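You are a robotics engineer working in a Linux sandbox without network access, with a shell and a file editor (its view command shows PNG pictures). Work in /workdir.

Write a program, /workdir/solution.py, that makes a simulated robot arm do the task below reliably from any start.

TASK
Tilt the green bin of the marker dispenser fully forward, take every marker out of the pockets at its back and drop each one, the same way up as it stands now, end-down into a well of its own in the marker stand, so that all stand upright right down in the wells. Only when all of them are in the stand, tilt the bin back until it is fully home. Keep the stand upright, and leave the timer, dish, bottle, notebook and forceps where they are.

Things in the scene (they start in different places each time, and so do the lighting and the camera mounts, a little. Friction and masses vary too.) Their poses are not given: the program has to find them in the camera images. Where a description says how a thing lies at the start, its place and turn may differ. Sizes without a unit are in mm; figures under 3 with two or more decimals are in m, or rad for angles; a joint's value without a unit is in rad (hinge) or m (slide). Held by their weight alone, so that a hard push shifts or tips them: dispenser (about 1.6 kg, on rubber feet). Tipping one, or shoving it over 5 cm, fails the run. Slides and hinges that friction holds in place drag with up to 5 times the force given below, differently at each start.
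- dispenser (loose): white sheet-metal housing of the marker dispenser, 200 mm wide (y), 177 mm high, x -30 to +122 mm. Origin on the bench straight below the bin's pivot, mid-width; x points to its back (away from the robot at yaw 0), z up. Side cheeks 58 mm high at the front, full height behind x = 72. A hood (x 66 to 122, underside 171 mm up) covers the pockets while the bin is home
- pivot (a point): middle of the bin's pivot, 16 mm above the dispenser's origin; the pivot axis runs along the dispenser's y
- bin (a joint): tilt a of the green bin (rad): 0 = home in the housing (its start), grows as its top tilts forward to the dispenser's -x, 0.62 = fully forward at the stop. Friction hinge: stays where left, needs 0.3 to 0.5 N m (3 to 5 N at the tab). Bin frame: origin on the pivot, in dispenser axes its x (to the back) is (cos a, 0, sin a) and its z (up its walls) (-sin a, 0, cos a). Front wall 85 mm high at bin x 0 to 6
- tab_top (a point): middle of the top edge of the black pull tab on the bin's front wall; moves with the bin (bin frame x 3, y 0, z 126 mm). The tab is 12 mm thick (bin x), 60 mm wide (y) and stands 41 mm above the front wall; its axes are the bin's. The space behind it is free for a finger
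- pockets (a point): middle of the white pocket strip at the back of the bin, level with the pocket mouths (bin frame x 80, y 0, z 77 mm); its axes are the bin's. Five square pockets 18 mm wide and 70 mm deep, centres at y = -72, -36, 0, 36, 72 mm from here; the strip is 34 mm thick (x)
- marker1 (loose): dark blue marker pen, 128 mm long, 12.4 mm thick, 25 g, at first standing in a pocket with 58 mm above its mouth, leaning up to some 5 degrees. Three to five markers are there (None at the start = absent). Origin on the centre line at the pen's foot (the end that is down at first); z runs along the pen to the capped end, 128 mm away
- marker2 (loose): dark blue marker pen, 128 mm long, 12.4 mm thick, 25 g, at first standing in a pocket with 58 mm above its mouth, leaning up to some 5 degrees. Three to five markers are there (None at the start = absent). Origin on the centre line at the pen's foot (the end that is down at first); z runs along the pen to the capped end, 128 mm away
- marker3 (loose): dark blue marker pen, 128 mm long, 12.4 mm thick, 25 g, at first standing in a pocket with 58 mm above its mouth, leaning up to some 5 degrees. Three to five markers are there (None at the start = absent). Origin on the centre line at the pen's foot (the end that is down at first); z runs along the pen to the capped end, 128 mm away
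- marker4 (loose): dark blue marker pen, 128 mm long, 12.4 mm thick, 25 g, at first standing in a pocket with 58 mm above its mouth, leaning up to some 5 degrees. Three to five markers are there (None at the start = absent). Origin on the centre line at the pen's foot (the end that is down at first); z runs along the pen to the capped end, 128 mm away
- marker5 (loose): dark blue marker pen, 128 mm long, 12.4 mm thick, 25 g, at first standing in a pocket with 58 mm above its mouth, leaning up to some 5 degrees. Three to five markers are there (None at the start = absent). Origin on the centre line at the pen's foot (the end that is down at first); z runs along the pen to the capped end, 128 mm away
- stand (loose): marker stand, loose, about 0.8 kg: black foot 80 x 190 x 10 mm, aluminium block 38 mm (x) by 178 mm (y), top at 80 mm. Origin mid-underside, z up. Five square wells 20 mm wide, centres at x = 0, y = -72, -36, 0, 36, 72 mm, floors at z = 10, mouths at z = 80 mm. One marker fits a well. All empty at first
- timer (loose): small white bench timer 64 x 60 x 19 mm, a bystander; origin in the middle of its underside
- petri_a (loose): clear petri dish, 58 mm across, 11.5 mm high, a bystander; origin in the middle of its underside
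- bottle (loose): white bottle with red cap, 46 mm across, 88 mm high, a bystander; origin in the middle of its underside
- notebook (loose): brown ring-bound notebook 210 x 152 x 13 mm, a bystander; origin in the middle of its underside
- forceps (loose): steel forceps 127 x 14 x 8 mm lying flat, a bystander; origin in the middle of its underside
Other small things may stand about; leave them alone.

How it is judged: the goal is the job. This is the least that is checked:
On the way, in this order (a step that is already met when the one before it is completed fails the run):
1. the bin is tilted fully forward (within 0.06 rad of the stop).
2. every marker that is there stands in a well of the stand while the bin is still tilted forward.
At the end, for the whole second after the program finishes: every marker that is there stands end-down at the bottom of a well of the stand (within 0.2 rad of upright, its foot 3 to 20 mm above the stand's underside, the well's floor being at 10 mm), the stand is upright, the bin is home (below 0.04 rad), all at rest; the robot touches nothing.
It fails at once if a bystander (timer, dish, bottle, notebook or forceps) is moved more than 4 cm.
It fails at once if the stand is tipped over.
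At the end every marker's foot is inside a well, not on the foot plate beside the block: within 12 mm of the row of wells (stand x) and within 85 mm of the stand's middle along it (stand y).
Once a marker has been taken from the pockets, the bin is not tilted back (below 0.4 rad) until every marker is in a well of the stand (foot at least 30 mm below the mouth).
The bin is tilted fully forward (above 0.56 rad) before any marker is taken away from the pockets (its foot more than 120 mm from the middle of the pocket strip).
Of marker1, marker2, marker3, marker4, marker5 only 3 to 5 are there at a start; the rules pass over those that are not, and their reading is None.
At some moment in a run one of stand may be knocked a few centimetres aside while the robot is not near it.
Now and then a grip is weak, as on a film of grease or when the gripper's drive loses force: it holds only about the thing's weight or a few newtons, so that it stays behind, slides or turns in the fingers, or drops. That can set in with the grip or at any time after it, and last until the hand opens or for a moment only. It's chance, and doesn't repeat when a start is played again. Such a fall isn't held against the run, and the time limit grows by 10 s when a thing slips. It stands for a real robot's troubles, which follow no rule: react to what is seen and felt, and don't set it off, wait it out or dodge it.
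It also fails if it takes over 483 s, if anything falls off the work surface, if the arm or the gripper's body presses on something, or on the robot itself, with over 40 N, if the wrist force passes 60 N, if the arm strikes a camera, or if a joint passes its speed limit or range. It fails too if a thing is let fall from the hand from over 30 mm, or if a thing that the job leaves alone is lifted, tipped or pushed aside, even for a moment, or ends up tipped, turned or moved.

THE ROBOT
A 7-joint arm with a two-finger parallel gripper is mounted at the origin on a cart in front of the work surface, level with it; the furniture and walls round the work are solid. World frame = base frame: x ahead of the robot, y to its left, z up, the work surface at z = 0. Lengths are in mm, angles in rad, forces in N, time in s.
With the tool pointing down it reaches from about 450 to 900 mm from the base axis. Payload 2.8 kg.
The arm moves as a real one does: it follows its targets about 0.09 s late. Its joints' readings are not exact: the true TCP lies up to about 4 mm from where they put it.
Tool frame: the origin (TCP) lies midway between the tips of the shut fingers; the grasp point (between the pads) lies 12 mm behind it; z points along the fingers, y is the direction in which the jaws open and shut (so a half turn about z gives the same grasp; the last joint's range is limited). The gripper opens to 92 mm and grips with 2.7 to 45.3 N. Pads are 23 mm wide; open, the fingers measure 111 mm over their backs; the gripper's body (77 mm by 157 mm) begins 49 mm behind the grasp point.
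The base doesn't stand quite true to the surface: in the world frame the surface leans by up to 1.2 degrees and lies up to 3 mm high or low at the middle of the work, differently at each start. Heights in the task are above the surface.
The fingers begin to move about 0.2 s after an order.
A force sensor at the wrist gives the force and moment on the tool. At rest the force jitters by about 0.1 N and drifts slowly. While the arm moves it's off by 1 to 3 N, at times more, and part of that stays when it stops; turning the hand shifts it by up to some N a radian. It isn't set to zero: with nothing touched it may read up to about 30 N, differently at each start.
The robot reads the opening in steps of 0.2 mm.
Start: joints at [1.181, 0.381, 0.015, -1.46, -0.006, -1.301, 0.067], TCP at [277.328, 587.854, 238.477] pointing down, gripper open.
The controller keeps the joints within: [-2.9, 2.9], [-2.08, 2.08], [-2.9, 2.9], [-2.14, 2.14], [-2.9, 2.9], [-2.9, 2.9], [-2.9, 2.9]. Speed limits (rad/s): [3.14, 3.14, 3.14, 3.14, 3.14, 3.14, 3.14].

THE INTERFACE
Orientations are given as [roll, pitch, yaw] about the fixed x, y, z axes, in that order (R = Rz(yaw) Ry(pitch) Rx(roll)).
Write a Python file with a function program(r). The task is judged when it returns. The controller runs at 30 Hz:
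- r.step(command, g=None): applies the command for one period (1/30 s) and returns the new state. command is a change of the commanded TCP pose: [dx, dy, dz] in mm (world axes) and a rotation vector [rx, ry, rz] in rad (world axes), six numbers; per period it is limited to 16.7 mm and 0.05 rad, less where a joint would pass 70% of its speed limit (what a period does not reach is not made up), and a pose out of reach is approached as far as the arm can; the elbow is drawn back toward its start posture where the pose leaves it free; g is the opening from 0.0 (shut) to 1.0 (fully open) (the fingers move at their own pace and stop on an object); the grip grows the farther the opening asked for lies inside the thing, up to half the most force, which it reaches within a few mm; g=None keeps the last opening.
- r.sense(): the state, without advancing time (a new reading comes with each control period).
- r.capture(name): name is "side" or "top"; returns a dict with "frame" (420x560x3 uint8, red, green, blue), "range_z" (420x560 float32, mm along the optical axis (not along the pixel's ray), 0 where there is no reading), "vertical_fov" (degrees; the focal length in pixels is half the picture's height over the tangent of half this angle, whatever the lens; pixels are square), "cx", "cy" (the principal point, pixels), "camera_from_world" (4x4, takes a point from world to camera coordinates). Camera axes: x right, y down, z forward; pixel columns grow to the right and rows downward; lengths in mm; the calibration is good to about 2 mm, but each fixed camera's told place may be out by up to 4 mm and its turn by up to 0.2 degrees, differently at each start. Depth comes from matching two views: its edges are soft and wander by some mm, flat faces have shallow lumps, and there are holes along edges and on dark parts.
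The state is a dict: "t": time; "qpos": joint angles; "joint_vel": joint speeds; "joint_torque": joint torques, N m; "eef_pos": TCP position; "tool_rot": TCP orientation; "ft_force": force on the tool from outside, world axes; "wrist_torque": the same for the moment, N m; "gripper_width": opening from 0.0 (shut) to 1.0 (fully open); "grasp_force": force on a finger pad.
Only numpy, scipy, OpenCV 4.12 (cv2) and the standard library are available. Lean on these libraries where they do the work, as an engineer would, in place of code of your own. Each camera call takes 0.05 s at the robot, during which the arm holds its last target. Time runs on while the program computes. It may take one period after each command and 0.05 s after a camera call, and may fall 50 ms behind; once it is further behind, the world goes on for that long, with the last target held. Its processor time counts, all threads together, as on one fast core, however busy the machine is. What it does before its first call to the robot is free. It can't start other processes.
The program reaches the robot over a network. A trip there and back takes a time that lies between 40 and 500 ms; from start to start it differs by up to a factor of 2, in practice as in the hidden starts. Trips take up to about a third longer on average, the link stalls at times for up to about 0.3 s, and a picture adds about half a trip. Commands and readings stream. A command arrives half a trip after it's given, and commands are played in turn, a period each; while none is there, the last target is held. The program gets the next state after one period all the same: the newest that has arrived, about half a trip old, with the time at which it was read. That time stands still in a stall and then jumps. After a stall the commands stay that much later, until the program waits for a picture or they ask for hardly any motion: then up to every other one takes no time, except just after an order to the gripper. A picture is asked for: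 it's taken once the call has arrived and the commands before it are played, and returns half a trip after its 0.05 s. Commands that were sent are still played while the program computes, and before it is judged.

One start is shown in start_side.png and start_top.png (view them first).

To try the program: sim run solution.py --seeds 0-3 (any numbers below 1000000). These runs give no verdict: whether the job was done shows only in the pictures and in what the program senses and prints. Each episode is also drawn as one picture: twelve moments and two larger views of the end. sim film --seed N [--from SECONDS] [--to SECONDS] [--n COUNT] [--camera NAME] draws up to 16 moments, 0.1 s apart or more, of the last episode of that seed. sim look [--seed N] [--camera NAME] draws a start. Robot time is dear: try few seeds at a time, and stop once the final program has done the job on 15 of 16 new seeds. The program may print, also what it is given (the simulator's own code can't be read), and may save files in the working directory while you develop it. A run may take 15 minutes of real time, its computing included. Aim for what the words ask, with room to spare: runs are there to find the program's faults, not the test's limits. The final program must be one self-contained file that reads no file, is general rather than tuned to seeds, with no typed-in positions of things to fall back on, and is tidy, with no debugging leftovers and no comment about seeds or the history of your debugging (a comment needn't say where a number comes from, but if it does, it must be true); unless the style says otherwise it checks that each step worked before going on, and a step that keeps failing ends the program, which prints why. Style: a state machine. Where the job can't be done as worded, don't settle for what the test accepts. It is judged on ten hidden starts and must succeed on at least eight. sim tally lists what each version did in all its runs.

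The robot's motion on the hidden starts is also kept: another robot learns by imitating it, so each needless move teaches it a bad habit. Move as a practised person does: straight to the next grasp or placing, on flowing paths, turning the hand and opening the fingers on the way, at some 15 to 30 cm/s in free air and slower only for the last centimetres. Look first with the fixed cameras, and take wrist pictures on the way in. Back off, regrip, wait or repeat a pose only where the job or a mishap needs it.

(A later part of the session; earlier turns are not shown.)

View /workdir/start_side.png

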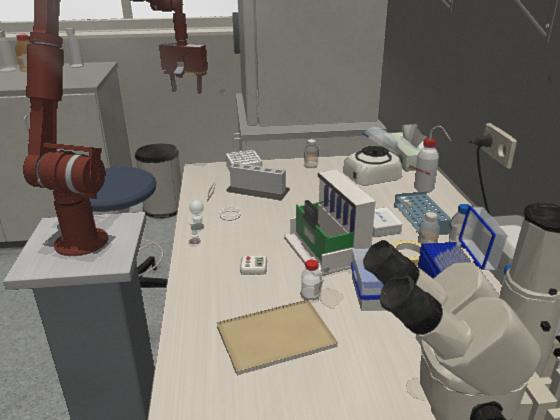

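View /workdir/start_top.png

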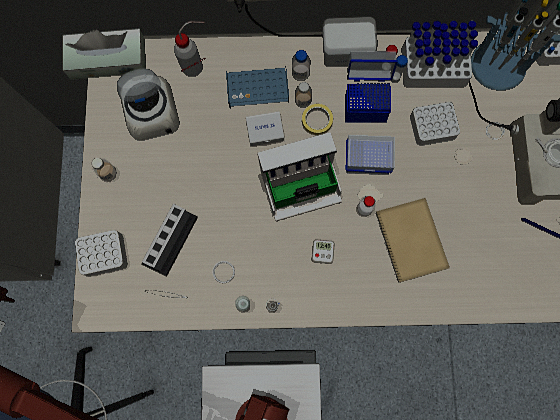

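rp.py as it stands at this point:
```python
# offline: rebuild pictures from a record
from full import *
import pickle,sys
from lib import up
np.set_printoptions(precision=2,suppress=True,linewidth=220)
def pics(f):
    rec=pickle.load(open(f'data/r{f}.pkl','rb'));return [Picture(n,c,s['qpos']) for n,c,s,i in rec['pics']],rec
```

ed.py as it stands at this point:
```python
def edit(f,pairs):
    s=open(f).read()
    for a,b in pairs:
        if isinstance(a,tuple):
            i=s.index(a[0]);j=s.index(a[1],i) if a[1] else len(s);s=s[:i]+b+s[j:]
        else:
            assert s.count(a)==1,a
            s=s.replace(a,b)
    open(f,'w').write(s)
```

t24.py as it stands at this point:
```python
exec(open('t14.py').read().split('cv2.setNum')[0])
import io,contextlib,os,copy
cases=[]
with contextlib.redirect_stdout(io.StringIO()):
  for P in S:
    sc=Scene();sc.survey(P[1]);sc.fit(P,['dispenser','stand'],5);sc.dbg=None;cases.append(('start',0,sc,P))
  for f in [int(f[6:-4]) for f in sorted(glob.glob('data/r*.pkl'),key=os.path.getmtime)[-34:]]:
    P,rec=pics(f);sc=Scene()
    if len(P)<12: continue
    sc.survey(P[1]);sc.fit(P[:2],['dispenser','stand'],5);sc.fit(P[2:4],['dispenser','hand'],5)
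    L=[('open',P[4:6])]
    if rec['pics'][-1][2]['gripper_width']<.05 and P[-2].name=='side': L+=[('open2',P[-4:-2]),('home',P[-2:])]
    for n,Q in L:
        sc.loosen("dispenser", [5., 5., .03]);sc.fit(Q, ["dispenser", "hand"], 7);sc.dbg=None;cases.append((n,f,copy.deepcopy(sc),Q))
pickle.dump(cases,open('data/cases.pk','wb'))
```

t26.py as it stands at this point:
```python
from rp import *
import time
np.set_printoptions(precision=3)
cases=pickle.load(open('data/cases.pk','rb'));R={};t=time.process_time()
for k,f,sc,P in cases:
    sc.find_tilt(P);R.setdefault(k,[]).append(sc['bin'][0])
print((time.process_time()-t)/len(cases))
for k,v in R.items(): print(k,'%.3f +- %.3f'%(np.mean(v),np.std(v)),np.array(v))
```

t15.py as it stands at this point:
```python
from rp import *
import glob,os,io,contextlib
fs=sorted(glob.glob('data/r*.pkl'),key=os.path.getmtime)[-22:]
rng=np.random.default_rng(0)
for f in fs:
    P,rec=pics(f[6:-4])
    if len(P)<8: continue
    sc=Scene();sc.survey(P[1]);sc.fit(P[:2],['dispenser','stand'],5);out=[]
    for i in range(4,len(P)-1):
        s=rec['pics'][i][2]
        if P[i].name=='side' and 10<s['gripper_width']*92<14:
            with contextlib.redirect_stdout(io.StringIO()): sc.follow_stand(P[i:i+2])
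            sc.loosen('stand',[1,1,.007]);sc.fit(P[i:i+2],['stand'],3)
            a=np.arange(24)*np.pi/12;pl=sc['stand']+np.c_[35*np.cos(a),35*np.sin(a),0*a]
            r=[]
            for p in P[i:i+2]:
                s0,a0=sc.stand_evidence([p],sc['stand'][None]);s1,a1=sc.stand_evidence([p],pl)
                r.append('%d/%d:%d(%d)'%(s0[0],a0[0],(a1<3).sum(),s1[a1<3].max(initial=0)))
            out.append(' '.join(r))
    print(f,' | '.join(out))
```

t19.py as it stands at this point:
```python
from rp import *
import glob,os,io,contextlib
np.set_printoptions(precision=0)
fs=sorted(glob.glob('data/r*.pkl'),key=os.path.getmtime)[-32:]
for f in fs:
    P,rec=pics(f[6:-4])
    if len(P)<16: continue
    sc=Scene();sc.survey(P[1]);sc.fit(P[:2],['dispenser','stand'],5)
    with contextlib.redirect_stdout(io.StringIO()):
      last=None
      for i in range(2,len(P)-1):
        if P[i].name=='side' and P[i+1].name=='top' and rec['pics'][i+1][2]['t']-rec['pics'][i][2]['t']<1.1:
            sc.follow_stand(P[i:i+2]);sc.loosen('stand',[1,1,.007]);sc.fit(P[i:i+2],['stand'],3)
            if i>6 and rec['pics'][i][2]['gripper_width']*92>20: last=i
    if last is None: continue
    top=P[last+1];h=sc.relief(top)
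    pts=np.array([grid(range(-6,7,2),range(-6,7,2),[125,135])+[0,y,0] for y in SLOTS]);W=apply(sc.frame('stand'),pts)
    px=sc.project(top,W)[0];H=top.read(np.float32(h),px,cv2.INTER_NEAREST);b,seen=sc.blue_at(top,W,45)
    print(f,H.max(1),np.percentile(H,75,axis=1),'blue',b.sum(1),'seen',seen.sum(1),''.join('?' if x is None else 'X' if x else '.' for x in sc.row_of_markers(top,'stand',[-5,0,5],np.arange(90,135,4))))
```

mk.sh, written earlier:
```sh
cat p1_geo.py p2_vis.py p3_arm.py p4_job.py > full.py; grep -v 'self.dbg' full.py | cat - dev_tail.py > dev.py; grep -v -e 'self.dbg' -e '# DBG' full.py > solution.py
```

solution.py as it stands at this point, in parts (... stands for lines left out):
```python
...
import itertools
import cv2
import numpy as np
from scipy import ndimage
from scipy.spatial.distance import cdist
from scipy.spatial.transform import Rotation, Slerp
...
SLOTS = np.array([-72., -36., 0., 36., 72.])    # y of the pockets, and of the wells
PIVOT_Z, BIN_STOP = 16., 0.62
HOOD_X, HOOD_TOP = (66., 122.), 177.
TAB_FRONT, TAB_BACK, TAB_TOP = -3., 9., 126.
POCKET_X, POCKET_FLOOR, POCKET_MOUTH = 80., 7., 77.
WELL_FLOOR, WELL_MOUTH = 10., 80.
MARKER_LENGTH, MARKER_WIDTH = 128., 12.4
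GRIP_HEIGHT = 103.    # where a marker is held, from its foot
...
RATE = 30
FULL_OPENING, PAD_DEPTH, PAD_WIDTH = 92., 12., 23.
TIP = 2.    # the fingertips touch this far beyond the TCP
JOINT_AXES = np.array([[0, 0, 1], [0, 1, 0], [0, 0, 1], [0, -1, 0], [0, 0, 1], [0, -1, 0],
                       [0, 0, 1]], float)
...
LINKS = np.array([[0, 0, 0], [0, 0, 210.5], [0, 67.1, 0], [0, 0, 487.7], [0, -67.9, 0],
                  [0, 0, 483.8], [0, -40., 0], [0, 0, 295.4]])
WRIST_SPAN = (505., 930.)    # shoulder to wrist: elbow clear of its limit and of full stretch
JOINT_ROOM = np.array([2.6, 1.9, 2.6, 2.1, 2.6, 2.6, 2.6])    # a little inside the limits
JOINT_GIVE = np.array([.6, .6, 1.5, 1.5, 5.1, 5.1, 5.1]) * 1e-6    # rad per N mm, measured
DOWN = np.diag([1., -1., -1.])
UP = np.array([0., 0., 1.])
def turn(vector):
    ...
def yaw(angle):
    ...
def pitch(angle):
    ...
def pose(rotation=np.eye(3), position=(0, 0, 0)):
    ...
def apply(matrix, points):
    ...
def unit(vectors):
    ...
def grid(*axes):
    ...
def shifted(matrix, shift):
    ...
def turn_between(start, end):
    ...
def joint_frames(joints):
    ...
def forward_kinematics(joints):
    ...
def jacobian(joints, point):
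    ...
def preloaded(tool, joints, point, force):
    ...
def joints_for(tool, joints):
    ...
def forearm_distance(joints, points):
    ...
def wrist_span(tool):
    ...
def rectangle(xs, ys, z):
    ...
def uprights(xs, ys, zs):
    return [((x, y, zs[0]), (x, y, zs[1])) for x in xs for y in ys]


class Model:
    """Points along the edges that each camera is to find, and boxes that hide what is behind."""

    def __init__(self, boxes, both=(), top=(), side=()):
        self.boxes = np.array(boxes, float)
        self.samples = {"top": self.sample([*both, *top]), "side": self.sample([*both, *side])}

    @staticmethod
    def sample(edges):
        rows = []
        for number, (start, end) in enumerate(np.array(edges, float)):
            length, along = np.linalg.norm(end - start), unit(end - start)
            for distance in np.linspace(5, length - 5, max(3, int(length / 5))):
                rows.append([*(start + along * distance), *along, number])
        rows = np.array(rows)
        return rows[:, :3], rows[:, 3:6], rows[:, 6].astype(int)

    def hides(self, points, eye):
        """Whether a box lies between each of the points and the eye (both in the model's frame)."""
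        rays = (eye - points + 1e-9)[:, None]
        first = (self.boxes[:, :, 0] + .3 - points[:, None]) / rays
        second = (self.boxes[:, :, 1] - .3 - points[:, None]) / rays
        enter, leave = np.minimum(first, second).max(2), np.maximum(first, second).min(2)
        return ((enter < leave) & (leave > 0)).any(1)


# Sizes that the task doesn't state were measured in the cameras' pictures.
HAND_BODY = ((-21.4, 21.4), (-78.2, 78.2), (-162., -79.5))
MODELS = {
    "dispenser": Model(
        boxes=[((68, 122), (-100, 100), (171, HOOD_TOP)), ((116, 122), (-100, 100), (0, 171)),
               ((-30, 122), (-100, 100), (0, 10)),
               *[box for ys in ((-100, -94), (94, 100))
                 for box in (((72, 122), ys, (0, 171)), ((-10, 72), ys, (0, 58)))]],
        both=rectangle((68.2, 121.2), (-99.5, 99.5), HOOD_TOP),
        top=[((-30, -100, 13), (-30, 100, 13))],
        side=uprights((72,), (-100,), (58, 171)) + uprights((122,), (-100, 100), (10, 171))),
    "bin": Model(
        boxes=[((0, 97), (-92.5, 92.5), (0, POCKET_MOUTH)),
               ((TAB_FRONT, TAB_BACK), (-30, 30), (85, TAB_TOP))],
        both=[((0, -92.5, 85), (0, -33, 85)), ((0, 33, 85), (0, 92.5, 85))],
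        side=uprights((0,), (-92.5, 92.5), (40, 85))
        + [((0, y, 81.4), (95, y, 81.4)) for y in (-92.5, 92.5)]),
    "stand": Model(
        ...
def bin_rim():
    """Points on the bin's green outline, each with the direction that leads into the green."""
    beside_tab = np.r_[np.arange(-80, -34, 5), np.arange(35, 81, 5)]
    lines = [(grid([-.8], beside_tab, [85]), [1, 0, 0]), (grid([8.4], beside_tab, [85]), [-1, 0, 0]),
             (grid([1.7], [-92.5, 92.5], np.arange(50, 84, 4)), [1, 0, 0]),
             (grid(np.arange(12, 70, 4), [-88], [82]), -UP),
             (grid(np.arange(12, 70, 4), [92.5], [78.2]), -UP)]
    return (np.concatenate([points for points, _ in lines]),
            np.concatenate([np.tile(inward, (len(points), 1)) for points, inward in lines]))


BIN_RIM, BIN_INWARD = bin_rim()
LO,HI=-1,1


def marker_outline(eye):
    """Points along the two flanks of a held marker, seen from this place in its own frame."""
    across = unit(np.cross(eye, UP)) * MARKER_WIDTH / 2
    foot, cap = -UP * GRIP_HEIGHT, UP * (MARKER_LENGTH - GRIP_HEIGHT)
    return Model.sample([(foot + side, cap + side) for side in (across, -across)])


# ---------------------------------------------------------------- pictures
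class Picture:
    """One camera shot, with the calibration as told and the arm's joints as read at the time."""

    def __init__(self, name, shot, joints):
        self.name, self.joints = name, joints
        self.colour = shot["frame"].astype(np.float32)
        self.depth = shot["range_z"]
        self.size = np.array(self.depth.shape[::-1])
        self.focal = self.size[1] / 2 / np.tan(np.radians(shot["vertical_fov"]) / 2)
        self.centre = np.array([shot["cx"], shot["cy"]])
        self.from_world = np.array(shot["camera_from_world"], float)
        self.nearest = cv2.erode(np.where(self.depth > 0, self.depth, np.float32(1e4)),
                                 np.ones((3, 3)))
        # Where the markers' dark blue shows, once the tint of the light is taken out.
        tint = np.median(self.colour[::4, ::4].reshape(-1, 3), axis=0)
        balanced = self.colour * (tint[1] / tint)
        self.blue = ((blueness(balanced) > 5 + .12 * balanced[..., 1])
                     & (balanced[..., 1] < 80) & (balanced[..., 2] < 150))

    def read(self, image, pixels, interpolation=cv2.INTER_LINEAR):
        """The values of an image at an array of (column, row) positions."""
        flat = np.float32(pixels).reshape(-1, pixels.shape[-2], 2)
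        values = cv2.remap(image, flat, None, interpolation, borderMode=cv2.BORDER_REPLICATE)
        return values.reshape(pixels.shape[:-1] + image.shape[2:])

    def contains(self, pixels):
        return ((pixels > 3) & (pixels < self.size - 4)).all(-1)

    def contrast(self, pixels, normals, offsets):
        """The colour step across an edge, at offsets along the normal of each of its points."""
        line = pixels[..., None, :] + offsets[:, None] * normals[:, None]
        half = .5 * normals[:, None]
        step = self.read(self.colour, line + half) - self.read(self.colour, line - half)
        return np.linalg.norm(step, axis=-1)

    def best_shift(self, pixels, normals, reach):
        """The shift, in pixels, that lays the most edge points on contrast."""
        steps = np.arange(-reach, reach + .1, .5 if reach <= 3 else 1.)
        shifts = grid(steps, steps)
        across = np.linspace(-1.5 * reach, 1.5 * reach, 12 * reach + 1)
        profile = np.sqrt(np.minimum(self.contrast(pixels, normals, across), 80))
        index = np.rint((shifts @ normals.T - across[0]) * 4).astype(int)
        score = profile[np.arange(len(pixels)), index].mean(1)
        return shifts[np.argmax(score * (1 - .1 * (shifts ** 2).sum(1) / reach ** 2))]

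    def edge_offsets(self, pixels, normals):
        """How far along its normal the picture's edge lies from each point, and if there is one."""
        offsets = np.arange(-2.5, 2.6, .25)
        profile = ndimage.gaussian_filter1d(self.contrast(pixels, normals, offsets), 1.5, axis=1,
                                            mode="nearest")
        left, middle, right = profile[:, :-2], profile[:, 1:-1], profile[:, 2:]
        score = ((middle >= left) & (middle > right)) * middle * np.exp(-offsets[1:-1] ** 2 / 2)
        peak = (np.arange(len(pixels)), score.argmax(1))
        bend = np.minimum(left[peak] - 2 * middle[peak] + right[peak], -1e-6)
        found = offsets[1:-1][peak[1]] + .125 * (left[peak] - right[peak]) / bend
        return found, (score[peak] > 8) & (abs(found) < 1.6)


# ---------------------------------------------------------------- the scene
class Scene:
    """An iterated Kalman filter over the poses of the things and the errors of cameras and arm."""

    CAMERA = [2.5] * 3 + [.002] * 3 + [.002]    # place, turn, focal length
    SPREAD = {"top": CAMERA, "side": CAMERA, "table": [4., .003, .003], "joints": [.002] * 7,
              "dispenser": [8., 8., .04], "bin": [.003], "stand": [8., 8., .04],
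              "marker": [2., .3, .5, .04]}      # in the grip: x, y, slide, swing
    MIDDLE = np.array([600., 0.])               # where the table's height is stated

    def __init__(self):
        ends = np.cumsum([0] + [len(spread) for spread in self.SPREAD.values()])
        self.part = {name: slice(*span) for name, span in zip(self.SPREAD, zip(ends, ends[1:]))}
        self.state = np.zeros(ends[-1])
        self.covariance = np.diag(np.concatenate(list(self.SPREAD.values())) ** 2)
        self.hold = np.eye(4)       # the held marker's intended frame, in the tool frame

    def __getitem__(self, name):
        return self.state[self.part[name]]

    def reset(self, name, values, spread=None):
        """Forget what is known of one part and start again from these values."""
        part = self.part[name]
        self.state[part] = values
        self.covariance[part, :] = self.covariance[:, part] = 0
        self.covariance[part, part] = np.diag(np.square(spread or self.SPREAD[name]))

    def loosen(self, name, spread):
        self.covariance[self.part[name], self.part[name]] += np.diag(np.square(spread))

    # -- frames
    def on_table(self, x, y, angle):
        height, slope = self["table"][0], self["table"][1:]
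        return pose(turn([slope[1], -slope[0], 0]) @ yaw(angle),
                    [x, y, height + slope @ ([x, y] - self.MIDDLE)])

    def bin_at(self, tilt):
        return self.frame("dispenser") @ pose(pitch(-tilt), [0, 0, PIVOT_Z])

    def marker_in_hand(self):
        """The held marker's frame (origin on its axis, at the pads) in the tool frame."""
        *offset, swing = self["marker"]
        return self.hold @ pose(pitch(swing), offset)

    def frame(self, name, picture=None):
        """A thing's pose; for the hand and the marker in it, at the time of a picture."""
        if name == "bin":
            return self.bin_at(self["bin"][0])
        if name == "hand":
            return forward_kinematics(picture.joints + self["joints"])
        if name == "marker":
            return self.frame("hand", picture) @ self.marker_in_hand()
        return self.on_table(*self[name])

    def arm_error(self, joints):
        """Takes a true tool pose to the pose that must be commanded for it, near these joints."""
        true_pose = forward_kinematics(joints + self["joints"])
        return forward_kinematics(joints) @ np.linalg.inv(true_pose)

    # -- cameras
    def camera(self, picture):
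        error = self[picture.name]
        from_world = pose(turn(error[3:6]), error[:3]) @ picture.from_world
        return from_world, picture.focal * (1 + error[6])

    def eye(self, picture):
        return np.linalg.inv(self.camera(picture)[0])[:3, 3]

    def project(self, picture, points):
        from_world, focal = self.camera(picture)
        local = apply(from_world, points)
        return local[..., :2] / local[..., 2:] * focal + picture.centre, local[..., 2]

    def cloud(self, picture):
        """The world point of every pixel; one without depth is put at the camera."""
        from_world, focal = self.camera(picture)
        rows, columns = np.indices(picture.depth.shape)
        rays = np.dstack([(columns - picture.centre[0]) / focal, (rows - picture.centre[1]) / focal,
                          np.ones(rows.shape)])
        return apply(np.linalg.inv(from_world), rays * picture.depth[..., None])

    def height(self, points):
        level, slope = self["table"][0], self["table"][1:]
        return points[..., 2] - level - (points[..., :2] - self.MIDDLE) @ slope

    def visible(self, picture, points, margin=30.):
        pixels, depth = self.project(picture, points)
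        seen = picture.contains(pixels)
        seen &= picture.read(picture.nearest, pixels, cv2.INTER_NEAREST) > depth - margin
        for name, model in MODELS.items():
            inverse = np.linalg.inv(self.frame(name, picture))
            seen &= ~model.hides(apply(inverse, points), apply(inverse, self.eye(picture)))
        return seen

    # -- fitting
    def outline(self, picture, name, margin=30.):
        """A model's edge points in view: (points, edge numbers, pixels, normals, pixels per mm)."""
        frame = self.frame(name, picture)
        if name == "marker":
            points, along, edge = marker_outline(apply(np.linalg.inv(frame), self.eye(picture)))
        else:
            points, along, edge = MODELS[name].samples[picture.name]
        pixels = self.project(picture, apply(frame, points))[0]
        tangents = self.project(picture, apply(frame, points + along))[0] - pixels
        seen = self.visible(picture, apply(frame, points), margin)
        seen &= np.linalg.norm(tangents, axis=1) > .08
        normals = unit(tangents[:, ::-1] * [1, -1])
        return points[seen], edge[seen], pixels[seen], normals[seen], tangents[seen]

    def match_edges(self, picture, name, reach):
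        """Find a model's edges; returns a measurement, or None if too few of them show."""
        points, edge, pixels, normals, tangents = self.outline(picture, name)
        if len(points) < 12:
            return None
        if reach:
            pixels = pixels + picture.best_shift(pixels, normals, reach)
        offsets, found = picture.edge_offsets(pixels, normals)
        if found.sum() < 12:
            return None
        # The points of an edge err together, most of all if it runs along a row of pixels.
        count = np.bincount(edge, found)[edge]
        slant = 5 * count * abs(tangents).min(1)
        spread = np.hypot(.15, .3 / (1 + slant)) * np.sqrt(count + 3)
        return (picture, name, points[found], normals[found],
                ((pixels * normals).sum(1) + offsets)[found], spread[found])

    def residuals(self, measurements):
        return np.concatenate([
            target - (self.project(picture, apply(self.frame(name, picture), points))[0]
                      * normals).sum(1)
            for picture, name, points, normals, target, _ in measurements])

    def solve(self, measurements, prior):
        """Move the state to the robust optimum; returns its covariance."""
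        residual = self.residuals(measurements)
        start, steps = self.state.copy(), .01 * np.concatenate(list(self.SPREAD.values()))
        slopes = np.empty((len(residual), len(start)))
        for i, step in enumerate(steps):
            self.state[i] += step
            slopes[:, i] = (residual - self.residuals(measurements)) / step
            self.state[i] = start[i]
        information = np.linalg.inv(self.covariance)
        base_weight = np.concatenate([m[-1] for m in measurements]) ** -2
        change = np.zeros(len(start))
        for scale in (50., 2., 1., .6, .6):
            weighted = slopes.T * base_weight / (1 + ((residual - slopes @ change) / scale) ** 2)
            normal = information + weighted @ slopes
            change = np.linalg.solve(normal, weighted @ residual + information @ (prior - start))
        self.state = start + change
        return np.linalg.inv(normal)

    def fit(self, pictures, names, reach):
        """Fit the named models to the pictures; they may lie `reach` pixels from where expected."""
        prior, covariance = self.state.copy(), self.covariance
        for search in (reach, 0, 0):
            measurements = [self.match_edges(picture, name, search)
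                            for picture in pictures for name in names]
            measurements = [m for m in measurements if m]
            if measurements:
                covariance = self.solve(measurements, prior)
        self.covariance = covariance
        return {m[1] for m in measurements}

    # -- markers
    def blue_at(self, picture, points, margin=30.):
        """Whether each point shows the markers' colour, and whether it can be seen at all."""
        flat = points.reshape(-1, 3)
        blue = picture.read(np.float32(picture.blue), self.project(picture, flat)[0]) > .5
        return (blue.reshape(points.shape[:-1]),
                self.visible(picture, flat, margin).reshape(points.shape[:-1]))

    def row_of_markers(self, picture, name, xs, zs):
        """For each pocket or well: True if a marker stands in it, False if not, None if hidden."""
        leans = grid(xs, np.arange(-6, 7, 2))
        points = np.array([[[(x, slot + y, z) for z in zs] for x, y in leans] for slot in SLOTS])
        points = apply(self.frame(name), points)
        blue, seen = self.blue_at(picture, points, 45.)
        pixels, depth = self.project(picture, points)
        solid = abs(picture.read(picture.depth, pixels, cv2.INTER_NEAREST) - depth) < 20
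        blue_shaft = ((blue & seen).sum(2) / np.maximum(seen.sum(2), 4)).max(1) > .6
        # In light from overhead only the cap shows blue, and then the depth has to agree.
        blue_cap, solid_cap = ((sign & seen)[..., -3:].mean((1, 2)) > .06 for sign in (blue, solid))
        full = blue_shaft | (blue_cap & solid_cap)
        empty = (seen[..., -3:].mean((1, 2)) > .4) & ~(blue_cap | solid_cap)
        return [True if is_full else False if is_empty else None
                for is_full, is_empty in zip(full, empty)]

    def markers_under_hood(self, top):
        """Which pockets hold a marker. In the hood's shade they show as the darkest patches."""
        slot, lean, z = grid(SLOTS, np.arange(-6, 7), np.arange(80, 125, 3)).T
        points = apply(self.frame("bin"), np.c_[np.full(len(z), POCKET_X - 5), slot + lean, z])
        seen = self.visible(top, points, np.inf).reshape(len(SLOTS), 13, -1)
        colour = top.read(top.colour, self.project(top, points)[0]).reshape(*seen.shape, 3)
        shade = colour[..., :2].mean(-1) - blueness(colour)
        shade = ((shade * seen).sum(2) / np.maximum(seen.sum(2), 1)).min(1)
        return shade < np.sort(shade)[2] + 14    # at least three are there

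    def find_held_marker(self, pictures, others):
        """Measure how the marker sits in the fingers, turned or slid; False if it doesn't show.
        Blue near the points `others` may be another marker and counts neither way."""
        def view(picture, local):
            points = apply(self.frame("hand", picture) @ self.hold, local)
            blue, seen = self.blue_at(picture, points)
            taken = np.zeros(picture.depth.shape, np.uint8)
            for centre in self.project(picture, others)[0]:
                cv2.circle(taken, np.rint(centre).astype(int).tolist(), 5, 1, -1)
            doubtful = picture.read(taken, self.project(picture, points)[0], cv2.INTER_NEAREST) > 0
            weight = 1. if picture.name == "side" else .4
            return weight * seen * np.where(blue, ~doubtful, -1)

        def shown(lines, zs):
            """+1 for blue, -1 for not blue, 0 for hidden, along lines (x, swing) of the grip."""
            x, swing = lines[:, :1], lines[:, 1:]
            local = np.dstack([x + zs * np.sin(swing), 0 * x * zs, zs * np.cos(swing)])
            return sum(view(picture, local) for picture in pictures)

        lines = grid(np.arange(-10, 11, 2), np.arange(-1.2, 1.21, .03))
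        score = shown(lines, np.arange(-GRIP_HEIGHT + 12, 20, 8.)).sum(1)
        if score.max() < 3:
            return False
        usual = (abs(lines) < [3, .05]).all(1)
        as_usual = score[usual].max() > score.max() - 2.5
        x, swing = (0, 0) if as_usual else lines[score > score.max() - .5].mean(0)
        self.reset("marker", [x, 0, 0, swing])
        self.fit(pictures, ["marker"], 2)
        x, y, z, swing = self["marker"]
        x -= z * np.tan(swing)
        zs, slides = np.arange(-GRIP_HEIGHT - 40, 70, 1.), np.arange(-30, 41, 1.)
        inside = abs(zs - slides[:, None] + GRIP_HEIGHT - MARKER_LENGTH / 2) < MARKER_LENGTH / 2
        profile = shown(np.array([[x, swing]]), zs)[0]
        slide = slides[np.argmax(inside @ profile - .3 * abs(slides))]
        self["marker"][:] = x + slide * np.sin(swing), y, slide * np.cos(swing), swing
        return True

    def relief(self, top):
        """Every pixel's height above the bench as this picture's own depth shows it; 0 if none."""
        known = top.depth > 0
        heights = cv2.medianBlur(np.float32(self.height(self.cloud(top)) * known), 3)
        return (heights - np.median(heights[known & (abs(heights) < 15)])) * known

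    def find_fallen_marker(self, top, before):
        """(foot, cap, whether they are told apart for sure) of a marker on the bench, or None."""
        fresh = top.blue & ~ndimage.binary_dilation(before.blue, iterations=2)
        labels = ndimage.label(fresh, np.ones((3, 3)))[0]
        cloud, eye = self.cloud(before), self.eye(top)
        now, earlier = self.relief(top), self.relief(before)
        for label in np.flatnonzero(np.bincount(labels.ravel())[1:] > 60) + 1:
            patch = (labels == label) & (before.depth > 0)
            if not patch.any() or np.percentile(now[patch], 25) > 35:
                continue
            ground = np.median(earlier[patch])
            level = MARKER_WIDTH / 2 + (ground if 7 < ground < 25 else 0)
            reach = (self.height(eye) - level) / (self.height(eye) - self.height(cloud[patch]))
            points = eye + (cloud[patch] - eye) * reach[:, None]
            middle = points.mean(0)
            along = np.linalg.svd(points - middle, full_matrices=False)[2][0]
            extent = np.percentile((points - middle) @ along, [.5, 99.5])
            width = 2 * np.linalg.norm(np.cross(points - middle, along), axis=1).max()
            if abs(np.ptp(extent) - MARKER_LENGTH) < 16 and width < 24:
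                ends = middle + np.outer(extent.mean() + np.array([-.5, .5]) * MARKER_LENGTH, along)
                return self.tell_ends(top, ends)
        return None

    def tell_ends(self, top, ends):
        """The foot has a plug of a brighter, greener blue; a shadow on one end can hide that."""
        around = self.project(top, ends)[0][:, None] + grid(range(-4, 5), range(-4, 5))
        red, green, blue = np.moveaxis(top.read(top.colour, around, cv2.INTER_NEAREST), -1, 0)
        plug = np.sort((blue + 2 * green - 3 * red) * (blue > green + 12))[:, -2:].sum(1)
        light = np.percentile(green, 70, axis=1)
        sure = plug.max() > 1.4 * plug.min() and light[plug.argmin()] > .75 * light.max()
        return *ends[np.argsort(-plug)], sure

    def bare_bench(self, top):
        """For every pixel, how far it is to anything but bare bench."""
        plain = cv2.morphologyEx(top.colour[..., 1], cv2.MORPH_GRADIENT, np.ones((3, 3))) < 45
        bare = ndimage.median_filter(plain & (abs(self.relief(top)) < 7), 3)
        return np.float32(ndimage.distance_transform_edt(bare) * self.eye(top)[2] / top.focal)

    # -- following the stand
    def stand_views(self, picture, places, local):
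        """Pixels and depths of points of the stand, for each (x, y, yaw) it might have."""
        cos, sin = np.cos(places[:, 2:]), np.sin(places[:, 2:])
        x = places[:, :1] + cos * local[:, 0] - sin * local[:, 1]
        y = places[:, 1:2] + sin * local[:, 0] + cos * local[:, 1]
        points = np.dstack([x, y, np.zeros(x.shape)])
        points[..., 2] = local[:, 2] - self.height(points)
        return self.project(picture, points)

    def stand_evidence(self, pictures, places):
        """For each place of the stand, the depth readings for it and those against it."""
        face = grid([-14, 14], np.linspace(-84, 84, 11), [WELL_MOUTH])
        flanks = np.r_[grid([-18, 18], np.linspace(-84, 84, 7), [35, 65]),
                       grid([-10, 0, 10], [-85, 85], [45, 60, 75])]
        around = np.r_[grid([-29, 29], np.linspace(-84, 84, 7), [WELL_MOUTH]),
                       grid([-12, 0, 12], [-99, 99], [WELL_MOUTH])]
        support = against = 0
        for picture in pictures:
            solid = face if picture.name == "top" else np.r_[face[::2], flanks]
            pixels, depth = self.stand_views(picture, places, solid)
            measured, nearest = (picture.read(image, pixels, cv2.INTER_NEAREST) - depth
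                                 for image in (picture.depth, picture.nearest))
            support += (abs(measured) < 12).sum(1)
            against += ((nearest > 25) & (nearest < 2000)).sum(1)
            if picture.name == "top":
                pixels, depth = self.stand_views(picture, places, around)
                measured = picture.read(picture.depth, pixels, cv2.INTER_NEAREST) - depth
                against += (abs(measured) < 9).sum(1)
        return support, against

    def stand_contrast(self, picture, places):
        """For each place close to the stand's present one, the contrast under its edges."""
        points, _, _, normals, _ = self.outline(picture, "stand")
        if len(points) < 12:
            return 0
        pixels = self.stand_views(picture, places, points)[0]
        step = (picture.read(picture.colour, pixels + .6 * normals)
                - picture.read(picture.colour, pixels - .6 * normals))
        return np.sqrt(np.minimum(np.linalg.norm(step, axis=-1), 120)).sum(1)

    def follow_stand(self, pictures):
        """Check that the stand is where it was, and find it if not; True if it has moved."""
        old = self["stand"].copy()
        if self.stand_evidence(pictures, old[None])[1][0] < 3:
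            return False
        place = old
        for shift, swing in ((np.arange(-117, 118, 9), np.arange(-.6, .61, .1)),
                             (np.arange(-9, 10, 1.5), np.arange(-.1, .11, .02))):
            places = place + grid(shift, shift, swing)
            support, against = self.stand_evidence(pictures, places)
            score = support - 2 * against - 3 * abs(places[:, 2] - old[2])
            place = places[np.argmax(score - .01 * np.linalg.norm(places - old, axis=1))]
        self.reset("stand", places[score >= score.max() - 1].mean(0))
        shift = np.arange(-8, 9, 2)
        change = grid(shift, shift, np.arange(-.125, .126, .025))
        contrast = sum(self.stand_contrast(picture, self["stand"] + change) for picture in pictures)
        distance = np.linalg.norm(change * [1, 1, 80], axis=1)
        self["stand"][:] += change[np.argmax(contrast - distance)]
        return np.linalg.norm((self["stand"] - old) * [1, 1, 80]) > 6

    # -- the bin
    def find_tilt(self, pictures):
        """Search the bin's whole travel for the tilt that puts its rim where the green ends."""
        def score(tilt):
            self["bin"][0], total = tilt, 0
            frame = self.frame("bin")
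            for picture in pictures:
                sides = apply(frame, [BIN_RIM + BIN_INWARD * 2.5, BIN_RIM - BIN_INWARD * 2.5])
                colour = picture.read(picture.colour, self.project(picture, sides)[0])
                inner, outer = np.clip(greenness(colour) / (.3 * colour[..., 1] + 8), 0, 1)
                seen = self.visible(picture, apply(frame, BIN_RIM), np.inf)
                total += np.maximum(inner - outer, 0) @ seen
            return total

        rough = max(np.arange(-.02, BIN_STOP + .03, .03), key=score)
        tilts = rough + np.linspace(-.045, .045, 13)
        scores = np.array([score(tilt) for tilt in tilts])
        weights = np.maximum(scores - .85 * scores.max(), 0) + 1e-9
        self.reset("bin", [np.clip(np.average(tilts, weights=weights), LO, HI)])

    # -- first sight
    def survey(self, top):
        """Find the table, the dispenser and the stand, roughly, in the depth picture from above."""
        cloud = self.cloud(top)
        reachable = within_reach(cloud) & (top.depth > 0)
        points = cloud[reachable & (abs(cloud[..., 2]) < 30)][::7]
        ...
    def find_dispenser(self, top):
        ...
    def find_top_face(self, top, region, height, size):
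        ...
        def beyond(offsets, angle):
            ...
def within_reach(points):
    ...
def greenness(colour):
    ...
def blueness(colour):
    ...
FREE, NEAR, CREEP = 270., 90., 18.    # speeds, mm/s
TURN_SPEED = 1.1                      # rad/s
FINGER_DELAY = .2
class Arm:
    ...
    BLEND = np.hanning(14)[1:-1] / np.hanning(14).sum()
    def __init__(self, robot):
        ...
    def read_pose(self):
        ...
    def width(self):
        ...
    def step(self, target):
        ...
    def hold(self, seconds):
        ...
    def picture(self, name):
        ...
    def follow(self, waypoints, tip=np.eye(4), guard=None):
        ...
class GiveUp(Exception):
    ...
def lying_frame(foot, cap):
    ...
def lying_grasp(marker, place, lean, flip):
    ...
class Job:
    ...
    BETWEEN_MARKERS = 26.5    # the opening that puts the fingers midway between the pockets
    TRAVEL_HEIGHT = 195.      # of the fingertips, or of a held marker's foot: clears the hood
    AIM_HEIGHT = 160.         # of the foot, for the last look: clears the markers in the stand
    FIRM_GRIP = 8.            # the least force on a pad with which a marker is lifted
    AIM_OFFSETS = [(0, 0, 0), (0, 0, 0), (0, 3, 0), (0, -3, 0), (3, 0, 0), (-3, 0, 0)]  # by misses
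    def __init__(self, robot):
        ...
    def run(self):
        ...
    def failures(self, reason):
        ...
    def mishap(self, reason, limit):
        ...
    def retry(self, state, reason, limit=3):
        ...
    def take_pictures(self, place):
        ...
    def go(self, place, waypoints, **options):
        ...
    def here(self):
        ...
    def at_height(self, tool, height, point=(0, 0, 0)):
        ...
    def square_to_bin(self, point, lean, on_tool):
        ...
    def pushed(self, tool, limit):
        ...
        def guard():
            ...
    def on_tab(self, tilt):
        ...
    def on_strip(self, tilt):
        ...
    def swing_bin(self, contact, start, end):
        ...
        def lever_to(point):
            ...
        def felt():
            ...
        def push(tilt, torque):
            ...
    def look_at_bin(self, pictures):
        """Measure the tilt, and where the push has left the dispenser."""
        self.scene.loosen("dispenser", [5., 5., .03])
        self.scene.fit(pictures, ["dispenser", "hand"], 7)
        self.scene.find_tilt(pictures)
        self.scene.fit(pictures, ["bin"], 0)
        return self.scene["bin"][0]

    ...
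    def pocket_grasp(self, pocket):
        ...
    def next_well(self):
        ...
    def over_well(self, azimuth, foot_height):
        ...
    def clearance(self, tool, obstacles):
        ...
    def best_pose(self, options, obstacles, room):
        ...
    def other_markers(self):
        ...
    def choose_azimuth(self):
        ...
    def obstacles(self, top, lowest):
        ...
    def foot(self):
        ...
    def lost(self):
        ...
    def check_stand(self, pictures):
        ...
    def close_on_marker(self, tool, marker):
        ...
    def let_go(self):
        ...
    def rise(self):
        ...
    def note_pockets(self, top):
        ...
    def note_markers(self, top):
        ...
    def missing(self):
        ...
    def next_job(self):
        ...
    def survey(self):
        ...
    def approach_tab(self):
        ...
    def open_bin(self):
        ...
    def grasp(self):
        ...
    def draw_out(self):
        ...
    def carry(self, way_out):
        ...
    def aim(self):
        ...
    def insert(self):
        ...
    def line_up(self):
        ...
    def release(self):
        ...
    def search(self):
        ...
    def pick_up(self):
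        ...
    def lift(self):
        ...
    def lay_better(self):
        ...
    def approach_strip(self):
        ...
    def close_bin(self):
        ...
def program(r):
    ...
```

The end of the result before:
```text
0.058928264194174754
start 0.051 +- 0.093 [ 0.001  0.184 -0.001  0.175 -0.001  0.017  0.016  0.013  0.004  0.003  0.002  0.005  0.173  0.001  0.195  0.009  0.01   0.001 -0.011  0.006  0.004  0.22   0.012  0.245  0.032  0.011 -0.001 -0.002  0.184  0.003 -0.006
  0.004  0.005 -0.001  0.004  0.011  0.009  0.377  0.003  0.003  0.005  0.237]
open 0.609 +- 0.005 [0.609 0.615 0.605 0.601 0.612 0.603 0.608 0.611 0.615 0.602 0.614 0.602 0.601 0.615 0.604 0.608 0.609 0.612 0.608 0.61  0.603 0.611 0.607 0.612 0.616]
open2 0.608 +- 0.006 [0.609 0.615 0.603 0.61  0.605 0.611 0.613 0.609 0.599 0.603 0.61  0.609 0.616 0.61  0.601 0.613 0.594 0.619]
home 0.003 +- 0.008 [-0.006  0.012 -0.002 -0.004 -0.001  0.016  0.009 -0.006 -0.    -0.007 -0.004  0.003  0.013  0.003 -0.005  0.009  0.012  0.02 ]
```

```bash
cd /workdir && cat > t27.py <<'E'
from rp import *
np.set_printoptions(precision=3)
cases=pickle.load(open('data/cases.pk','rb'));T=np.arange(-.06,.69,.0075);D=[]
for k,f,sc,P in cases:
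    A=[]
    for t in T:
        sc['bin'][0]=t;F=sc.frame('bin');a=[]
        for p in P:
            c=p.read(p.colour,sc.project(p,apply(F,[BIN_RIM + BIN_INWARD * 2.5, BIN_RIM - BIN_INWARD * 2.5]))[0])
            a.append([*np.clip(greenness(c) / (.3 * c[..., 1] + 8), 0, 1),sc.visible(p,apply(F,BIN_RIM),np.inf),sc.visible(p,apply(F,BIN_RIM),40)])
        A.append(a)
    D.append((k,np.array(A)))
pickle.dump((T,D),open('data/D.pk','wb'))
E
python3 t27.py; cat > t28.py <<'E'
import pickle,numpy as np,cv2
T,D=pickle.load(open('data/D.pk','rb'))
for name,fn in dict(a=lambda i,o:np.maximum(i-o,0),b=lambda i,o:i-o,c=lambda i,o:2*i-o-1,d=lambda i,o:1.5*i-o-.5,e=lambda i,o:np.maximum(i-o,0)+.5*(i-1),f=lambda i,o:np.maximum(i-o,0)+(i-1)).items():
  for w in(1,.4,0):
   for m in(2,3):
    R={};M=[]
    for k,A in D:
        s=((fn(A[:,:,0],A[:,:,1])*A[:,:,m]).sum(2)*[1,w]).sum(1);j=s.argmax();ww=np.maximum(s-s[j]+5,0)*(abs(T-T[j])<.045);R.setdefault(k,[]).append(ww@T/ww.sum())
        tr=0 if k in('start','home') else .61;M.append(s[abs(T-tr)<.03].max()-s[abs(T-tr)>.08].max())
    print(name,w,m,' '.join('%s %.3f+-%.3f mx %.3f'%(k,np.median(v),np.std(v),np.max(abs(v-np.median(v)))) for k,v in R.items()),np.sort(M)[:3].round())
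E
python3 t28.py
```

```text
a 1 2 start 0.006+-0.093 mx 0.371 open 0.610+-0.005 mx 0.009 open2 0.610+-0.007 mx 0.016 home 0.001+-0.008 mx 0.019 [-12.  -8.  -5.]
a 1 3 start 0.005+-0.095 mx 0.372 open 0.607+-0.004 mx 0.012 open2 0.610+-0.007 mx 0.016 home 0.003+-0.047 mx 0.202 [-12.  -9.  -7.]
a 0.4 2 start 0.006+-0.057 mx 0.370 open 0.611+-0.006 mx 0.012 open2 0.611+-0.007 mx 0.016 home 0.004+-0.008 mx 0.017 [-2.  3.  4.]
a 0.4 3 start 0.007+-0.057 mx 0.370 open 0.608+-0.005 mx 0.012 open2 0.610+-0.007 mx 0.015 home 0.005+-0.009 mx 0.020 [-3.  3.  3.]
a 0 2 start 0.008+-0.057 mx 0.368 open 0.612+-0.007 mx 0.015 open2 0.612+-0.008 mx 0.020 home 0.006+-0.008 mx 0.018 [-1.  4.  5.]
a 0 3 start 0.009+-0.057 mx 0.368 open 0.609+-0.006 mx 0.013 open2 0.610+-0.008 mx 0.018 home 0.006+-0.010 mx 0.026 [-2.  4.  4.]
b 1 2 start 0.006+-0.080 mx 0.382 open 0.610+-0.005 mx 0.010 open2 0.611+-0.006 mx 0.015 home 0.004+-0.043 mx 0.186 [-10.  -6.  -4.]
b 1 3 start 0.006+-0.084 mx 0.381 open 0.609+-0.004 mx 0.010 open2 0.611+-0.006 mx 0.015 home 0.008+-0.047 mx 0.202 [-10.  -7.  -6.]
b 0.4 2 start 0.007+-0.058 mx 0.375 open 0.611+-0.005 mx 0.012 open2 0.611+-0.006 mx 0.015 home 0.007+-0.008 mx 0.013 [-1.  4.  5.]
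b 0.4 3 start 0.008+-0.058 mx 0.374 open 0.610+-0.005 mx 0.010 open2 0.611+-0.007 mx 0.015 home 0.009+-0.008 mx 0.016 [-2.  4.  4.]
b 0 2 start 0.007+-0.057 mx 0.369 open 0.612+-0.007 mx 0.015 open2 0.611+-0.007 mx 0.017 home 0.008+-0.009 mx 0.016 [-1.  4.  5.]
b 0 3 start 0.010+-0.057 mx 0.367 open 0.610+-0.006 mx 0.012 open2 0.611+-0.007 mx 0.017 home 0.009+-0.009 mx 0.023 [-2.  4.  4.]
c 1 2 start 0.003+-0.007 mx 0.024 open 0.607+-0.006 mx 0.011 open2 0.605+-0.144 mx 0.628 home 0.001+-0.006 mx 0.013 [-0. 13. 16.]
c 1 3 start 0.004+-0.006 mx 0.020 open 0.607+-0.005 mx 0.011 open2 0.608+-0.007 mx 0.015 home 0.001+-0.007 mx 0.017 [3. 6. 6.]
c 0.4 2 start 0.004+-0.008 mx 0.024 open 0.608+-0.006 mx 0.014 open2 0.607+-0.007 mx 0.014 home 0.003+-0.007 mx 0.014 [ 9. 15. 15.]
c 0.4 3 start 0.005+-0.007 mx 0.024 open 0.607+-0.006 mx 0.012 open2 0.609+-0.007 mx 0.016 home 0.003+-0.008 mx 0.016 [8. 8. 8.]
c 0 2 start 0.004+-0.009 mx 0.030 open 0.609+-0.007 mx 0.018 open2 0.607+-0.007 mx 0.016 home 0.003+-0.008 mx 0.016 [ 6.  7. 15.]
c 0 3 start 0.006+-0.008 mx 0.032 open 0.608+-0.007 mx 0.015 open2 0.609+-0.008 mx 0.019 home 0.003+-0.008 mx 0.016 [7. 9. 9.]
d 1 2 start 0.004+-0.007 mx 0.025 open 0.608+-0.005 mx 0.011 open2 0.608+-0.006 mx 0.015 home 0.001+-0.007 mx 0.015 [ 6.  9. 10.]
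d 1 3 start 0.005+-0.006 mx 0.022 open 0.608+-0.005 mx 0.010 open2 0.609+-0.006 mx 0.015 home 0.004+-0.007 mx 0.015 [4. 7. 7.]
d 0.4 2 start 0.005+-0.008 mx 0.025 open 0.609+-0.006 mx 0.013 open2 0.608+-0.006 mx 0.014 home 0.004+-0.007 mx 0.013 [16. 18. 18.]
d 0.4 3 start 0.006+-0.007 mx 0.024 open 0.607+-0.005 mx 0.011 open2 0.610+-0.007 mx 0.015 home 0.005+-0.008 mx 0.015 [14. 14. 16.]
d 0 2 start 0.005+-0.009 mx 0.028 open 0.609+-0.007 mx 0.015 open2 0.609+-0.007 mx 0.016 home 0.005+-0.008 mx 0.016 [ 8.  9. 11.]
d 0 3 start 0.007+-0.009 mx 0.030 open 0.608+-0.007 mx 0.014 open2 0.610+-0.008 mx 0.018 home 0.005+-0.008 mx 0.015 [ 7.  9. 12.]
e 1 2 start 0.003+-0.007 mx 0.026 open 0.609+-0.005 mx 0.010 open2 0.608+-0.007 mx 0.016 home -0.001+-0.007 mx 0.016 [ 4.  9. 10.]
e 1 3 start 0.004+-0.007 mx 0.024 open 0.608+-0.005 mx 0.009 open2 0.608+-0.007 mx 0.016 home -0.000+-0.007 mx 0.019 [3. 6. 7.]
e 0.4 2 start 0.005+-0.008 mx 0.025 open 0.609+-0.006 mx 0.012 open2 0.609+-0.007 mx 0.016 home 0.002+-0.007 mx 0.015 [15. 16. 18.]
e 0.4 3 start 0.006+-0.007 mx 0.023 open 0.607+-0.005 mx 0.011 open2 0.609+-0.007 mx 0.016 home 0.002+-0.008 mx 0.018 [15. 15. 15.]
e 0 2 start 0.005+-0.009 mx 0.029 open 0.610+-0.008 mx 0.019 open2 0.609+-0.008 mx 0.019 home 0.004+-0.008 mx 0.015 [ 8. 10. 11.]
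e 0 3 start 0.007+-0.009 mx 0.030 open 0.608+-0.007 mx 0.016 open2 0.610+-0.008 mx 0.019 home 0.002+-0.008 mx 0.017 [ 7.  9. 11.]
f 1 2 start 0.003+-0.007 mx 0.025 open 0.608+-0.006 mx 0.011 open2 0.607+-0.007 mx 0.015 home -0.001+-0.006 mx 0.015 [ 0. 12. 15.]
f 1 3 start 0.003+-0.006 mx 0.022 open 0.607+-0.005 mx 0.011 open2 0.608+-0.007 mx 0.016 home -0.002+-0.008 mx 0.020 [5. 6. 6.]
f 0.4 2 start 0.003+-0.007 mx 0.025 open 0.608+-0.006 mx 0.012 open2 0.607+-0.007 mx 0.015 home 0.001+-0.007 mx 0.015 [ 9. 15. 16.]
f 0.4 3 start 0.004+-0.007 mx 0.023 open 0.607+-0.006 mx 0.012 open2 0.609+-0.008 mx 0.017 home -0.000+-0.008 mx 0.019 [9. 9. 9.]
f 0 2 start 0.004+-0.009 mx 0.030 open 0.609+-0.008 mx 0.020 open2 0.608+-0.008 mx 0.019 home 0.004+-0.008 mx 0.015 [ 7.  8. 17.]
f 0 3 start 0.005+-0.008 mx 0.031 open 0.607+-0.008 mx 0.017 open2 0.609+-0.008 mx 0.020 home 0.001+-0.008 mx 0.018 [ 7. 10. 10.]
```

```bash
cd /workdir && python3 - <<'E'
from ed import edit
edit('p2_vis.py',[
("LO,HI=-1,1\n",""),
(("                total += np.maximum(inner - outer, 0) @ seen","    # -- first sight"),
'''                total += picture.trust * seen @ (np.maximum(inner - outer, 0) + (inner - 1) / 2)
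            return total

        tilts = max(np.arange(0, BIN_STOP + .03, .03), key=score) + np.linspace(-.06, .06, 17)
        scores = np.array([score(tilt) for tilt in tilts])
        tilt = np.average(tilts, weights=np.maximum(scores - scores.max() + 5, 0))
        self["bin"][0] = np.clip(tilt, 0, BIN_STOP)

'''),
("""            weight = 1. if picture.name == "side" else .4
            return weight * seen""","""            return picture.trust * seen"""),
("""        self.colour = shot["frame"]""","""        self.trust = 1. if name == "side" else .4    # tilts and swings show best from the side
        self.colour = shot["frame"]"""),
(("""(85, TAB_TOP))],
        both=[((0, -92.5, 85)""",'''    "stand": Model('''),"(85, TAB_TOP))]),\n"),
("        rows = np.array(rows)\n","        rows = np.reshape(rows, (-1, 7))\n"),
("""    lines = [(grid([-.8], beside_tab, [85]), [1, 0, 0]), (grid([8.4], beside_tab, [85]), [-1, 0, 0]),
""","""    lines = [(grid([-.8], beside_tab, [85]), [1, 0, 0]),
             (grid([8.4], beside_tab, [85]), [-1, 0, 0]),
"""),
("Points on the bin's green outline, each with the direction that leads into the green.","Points on the bin's outline as the cameras show it, and the directions into the green."),
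("def outline(self, picture, name, margin=30.):","def outline(self, picture, name):"),
("seen = self.visible(picture, apply(frame, points), margin)\n","seen = self.visible(picture, apply(frame, points))\n"),
])
edit('p4_job.py',[("""        self.scene.fit(pictures, ["bin"], 0)\n""",""),("> .028:","> .03:")])
E
sh mk.sh; awk 'length>100' solution.py; python3 t24.py; python3 t26.py; python3 t22.py 3172 3173 3174 3797; python3 t15.py | tail -12;  python3 t19.py | awk '{print $NF}' | tr '\n' ' '
```

```text
0.07126450705825244
start 0.006 +- 0.006 [0.    0.003 0.    0.007 0.    0.017 0.018 0.013 0.003 0.002 0.007 0.002 0.018 0.004 0.01  0.013 0.006 0.003 0.    0.006 0.005 0.    0.009 0.009 0.03  0.011 0.    0.    0.001 0.    0.    0.008 0.005 0.001 0.006 0.007
 0.005 0.01  0.003 0.    0.004 0.006]
open 0.607 +- 0.006 [0.604 0.616 0.607 0.597 0.61  0.599 0.609 0.61  0.614 0.6   0.614 0.598 0.599 0.614 0.603 0.603 0.611 0.612 0.603 0.612 0.6   0.61  0.608 0.613 0.617]
open2 0.607 +- 0.007 [0.604 0.615 0.601 0.609 0.601 0.612 0.613 0.609 0.593 0.603 0.605 0.61  0.617 0.611 0.599 0.612 0.596 0.619]
home 0.005 +- 0.006 [0.    0.009 0.    0.003 0.001 0.017 0.006 0.003 0.    0.    0.    0.    0.015 0.    0.    0.005 0.007 0.017]
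3172 A28/0 A30/0 R29/0 A32/0 R29/0 A29/0 R24/0 A27/0 A27/0
3173 A23/0 A28/0 R28/0 A28/0 R26/0 A29/0 R29/0 A31/0
3174 A32/0 A33/0 R30/0 A32/0 R32/0 A33/0 R29/0 A31/0 R29/0 A30/0 R27/0 A28/0 A24/0
3797 A18/0 A19/1 R20/0 A25/0 R29/1 A27/1 R28/1 A27/1 R28/1 A29/1 R29/1 A29/0 A33/1
   face 0.94   face 0.62data/r2608.pkl 
   face 0.89   face 0.66data/r2772.pkl 27/0:1(15) 17/0:2(14) | 26/0:0(0) 9/0:0(0) | 25/0:0(0) 8/1:0(0)
   face 0.91   face 0.62data/r2771.pkl 30/0:0(0) 8/0:0(0) | 23/1:0(0) 8/0:0(0) | 22/0:0(0) 10/0:2(7) | 15/0:0(0) 12/0:2(10) | 17/0:0(0) 16/0:2(13)
   face 0.94   face 0.62data/r2770.pkl 24/0:0(0) 11/0:0(0) | 30/0:0(0) 10/0:0(0) | 23/1:0(0) 9/1:1(10) | 24/0:0(0) 11/1:2(11) | 18/0:0(0) 17/0:0(0)
   face 0.89   face 0.66data/r2842.pkl 19/0:0(0) 18/0:2(15) | 25/0:0(0) 11/0:0(0) | 23/0:0(0) 12/0:0(0)
   face 0.91   face 0.62data/r2841.pkl 22/0:0(0) 14/0:0(0) | 25/0:0(0) 8/0:0(0) | 22/0:0(0) 10/0:2(7) | 15/0:0(0) 14/0:2(10) | 21/0:0(0) 19/0:2(13)
   face 0.84   face 0.62data/r2843.pkl 34/0:0(0) 15/0:2(11) | 33/0:0(0) 7/0:0(0) | 31/0:0(0) 12/0:2(6) | 33/0:0(0) 9/0:1(2)
   face 0.89   face 0.57data/r3175.pkl 
   face 0.94   face 0.61data/r3172.pkl 30/0:0(0) 6/0:2(1) | 29/0:0(0) 15/0:0(0) | 32/0:0(0) 15/0:2(7) | 30/0:0(0) 19/0:0(0) | 29/0:0(0) 20/0:0(0) | 24/0:0(0) 29/0:0(0)
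   face 0.89   face 0.66data/r3173.pkl 28/0:0(0) 3/0:12(1) | 27/0:0(0) 18/0:0(0) | 26/0:0(0) 6/0:12(3) | 26/0:0(0) 0/21:0(0) | 28/0:0(0) 13/0:7(5) | 31/0:0(0) 31/0:0(0)
   face 0.89   face 0.69data/r3174.pkl 31/0:0(0) 12/0:1(9) | 20/3:1(22) 17/6:2(21) | 30/0:0(0) 17/0:2(13) | 27/0:0(0) 20/0:0(0) | 26/0:0(0) 13/0:0(0) | 24/0:0(0) 19/0:0(0) | 25/0:0(0) 11/0:0(0) | 24/0:0(0) 16/0:0(0) | 23/0:0(0) 9/0:0(0) | 23/0:0(0) 23/0:0(0)
   face 0.86   face 0.70data/r3797.pkl 19/1:5(16) 7/0:9(6) | 16/1:7(18) 14/8:1(7) | 25/0:0(0) 9/0:11(10) | 31/0:0(0) 19/0:0(0) | 28/1:0(0) 12/0:6(10) | 29/0:0(0) 21/0:0(0) | 27/0:0(0) 10/0:6(5) | 28/0:0(0) 19/0:0(0) | 30/0:0(0) 6/0:3(4) | 28/0:0(0) 28/0:0(0)
????? ..... X.X.X X.X.X ...?? ..... X.X.X XXXXX XXXXX ..X.X XXXXX XX.XX X.X.X X.X.X XXXXX XXXXX
```

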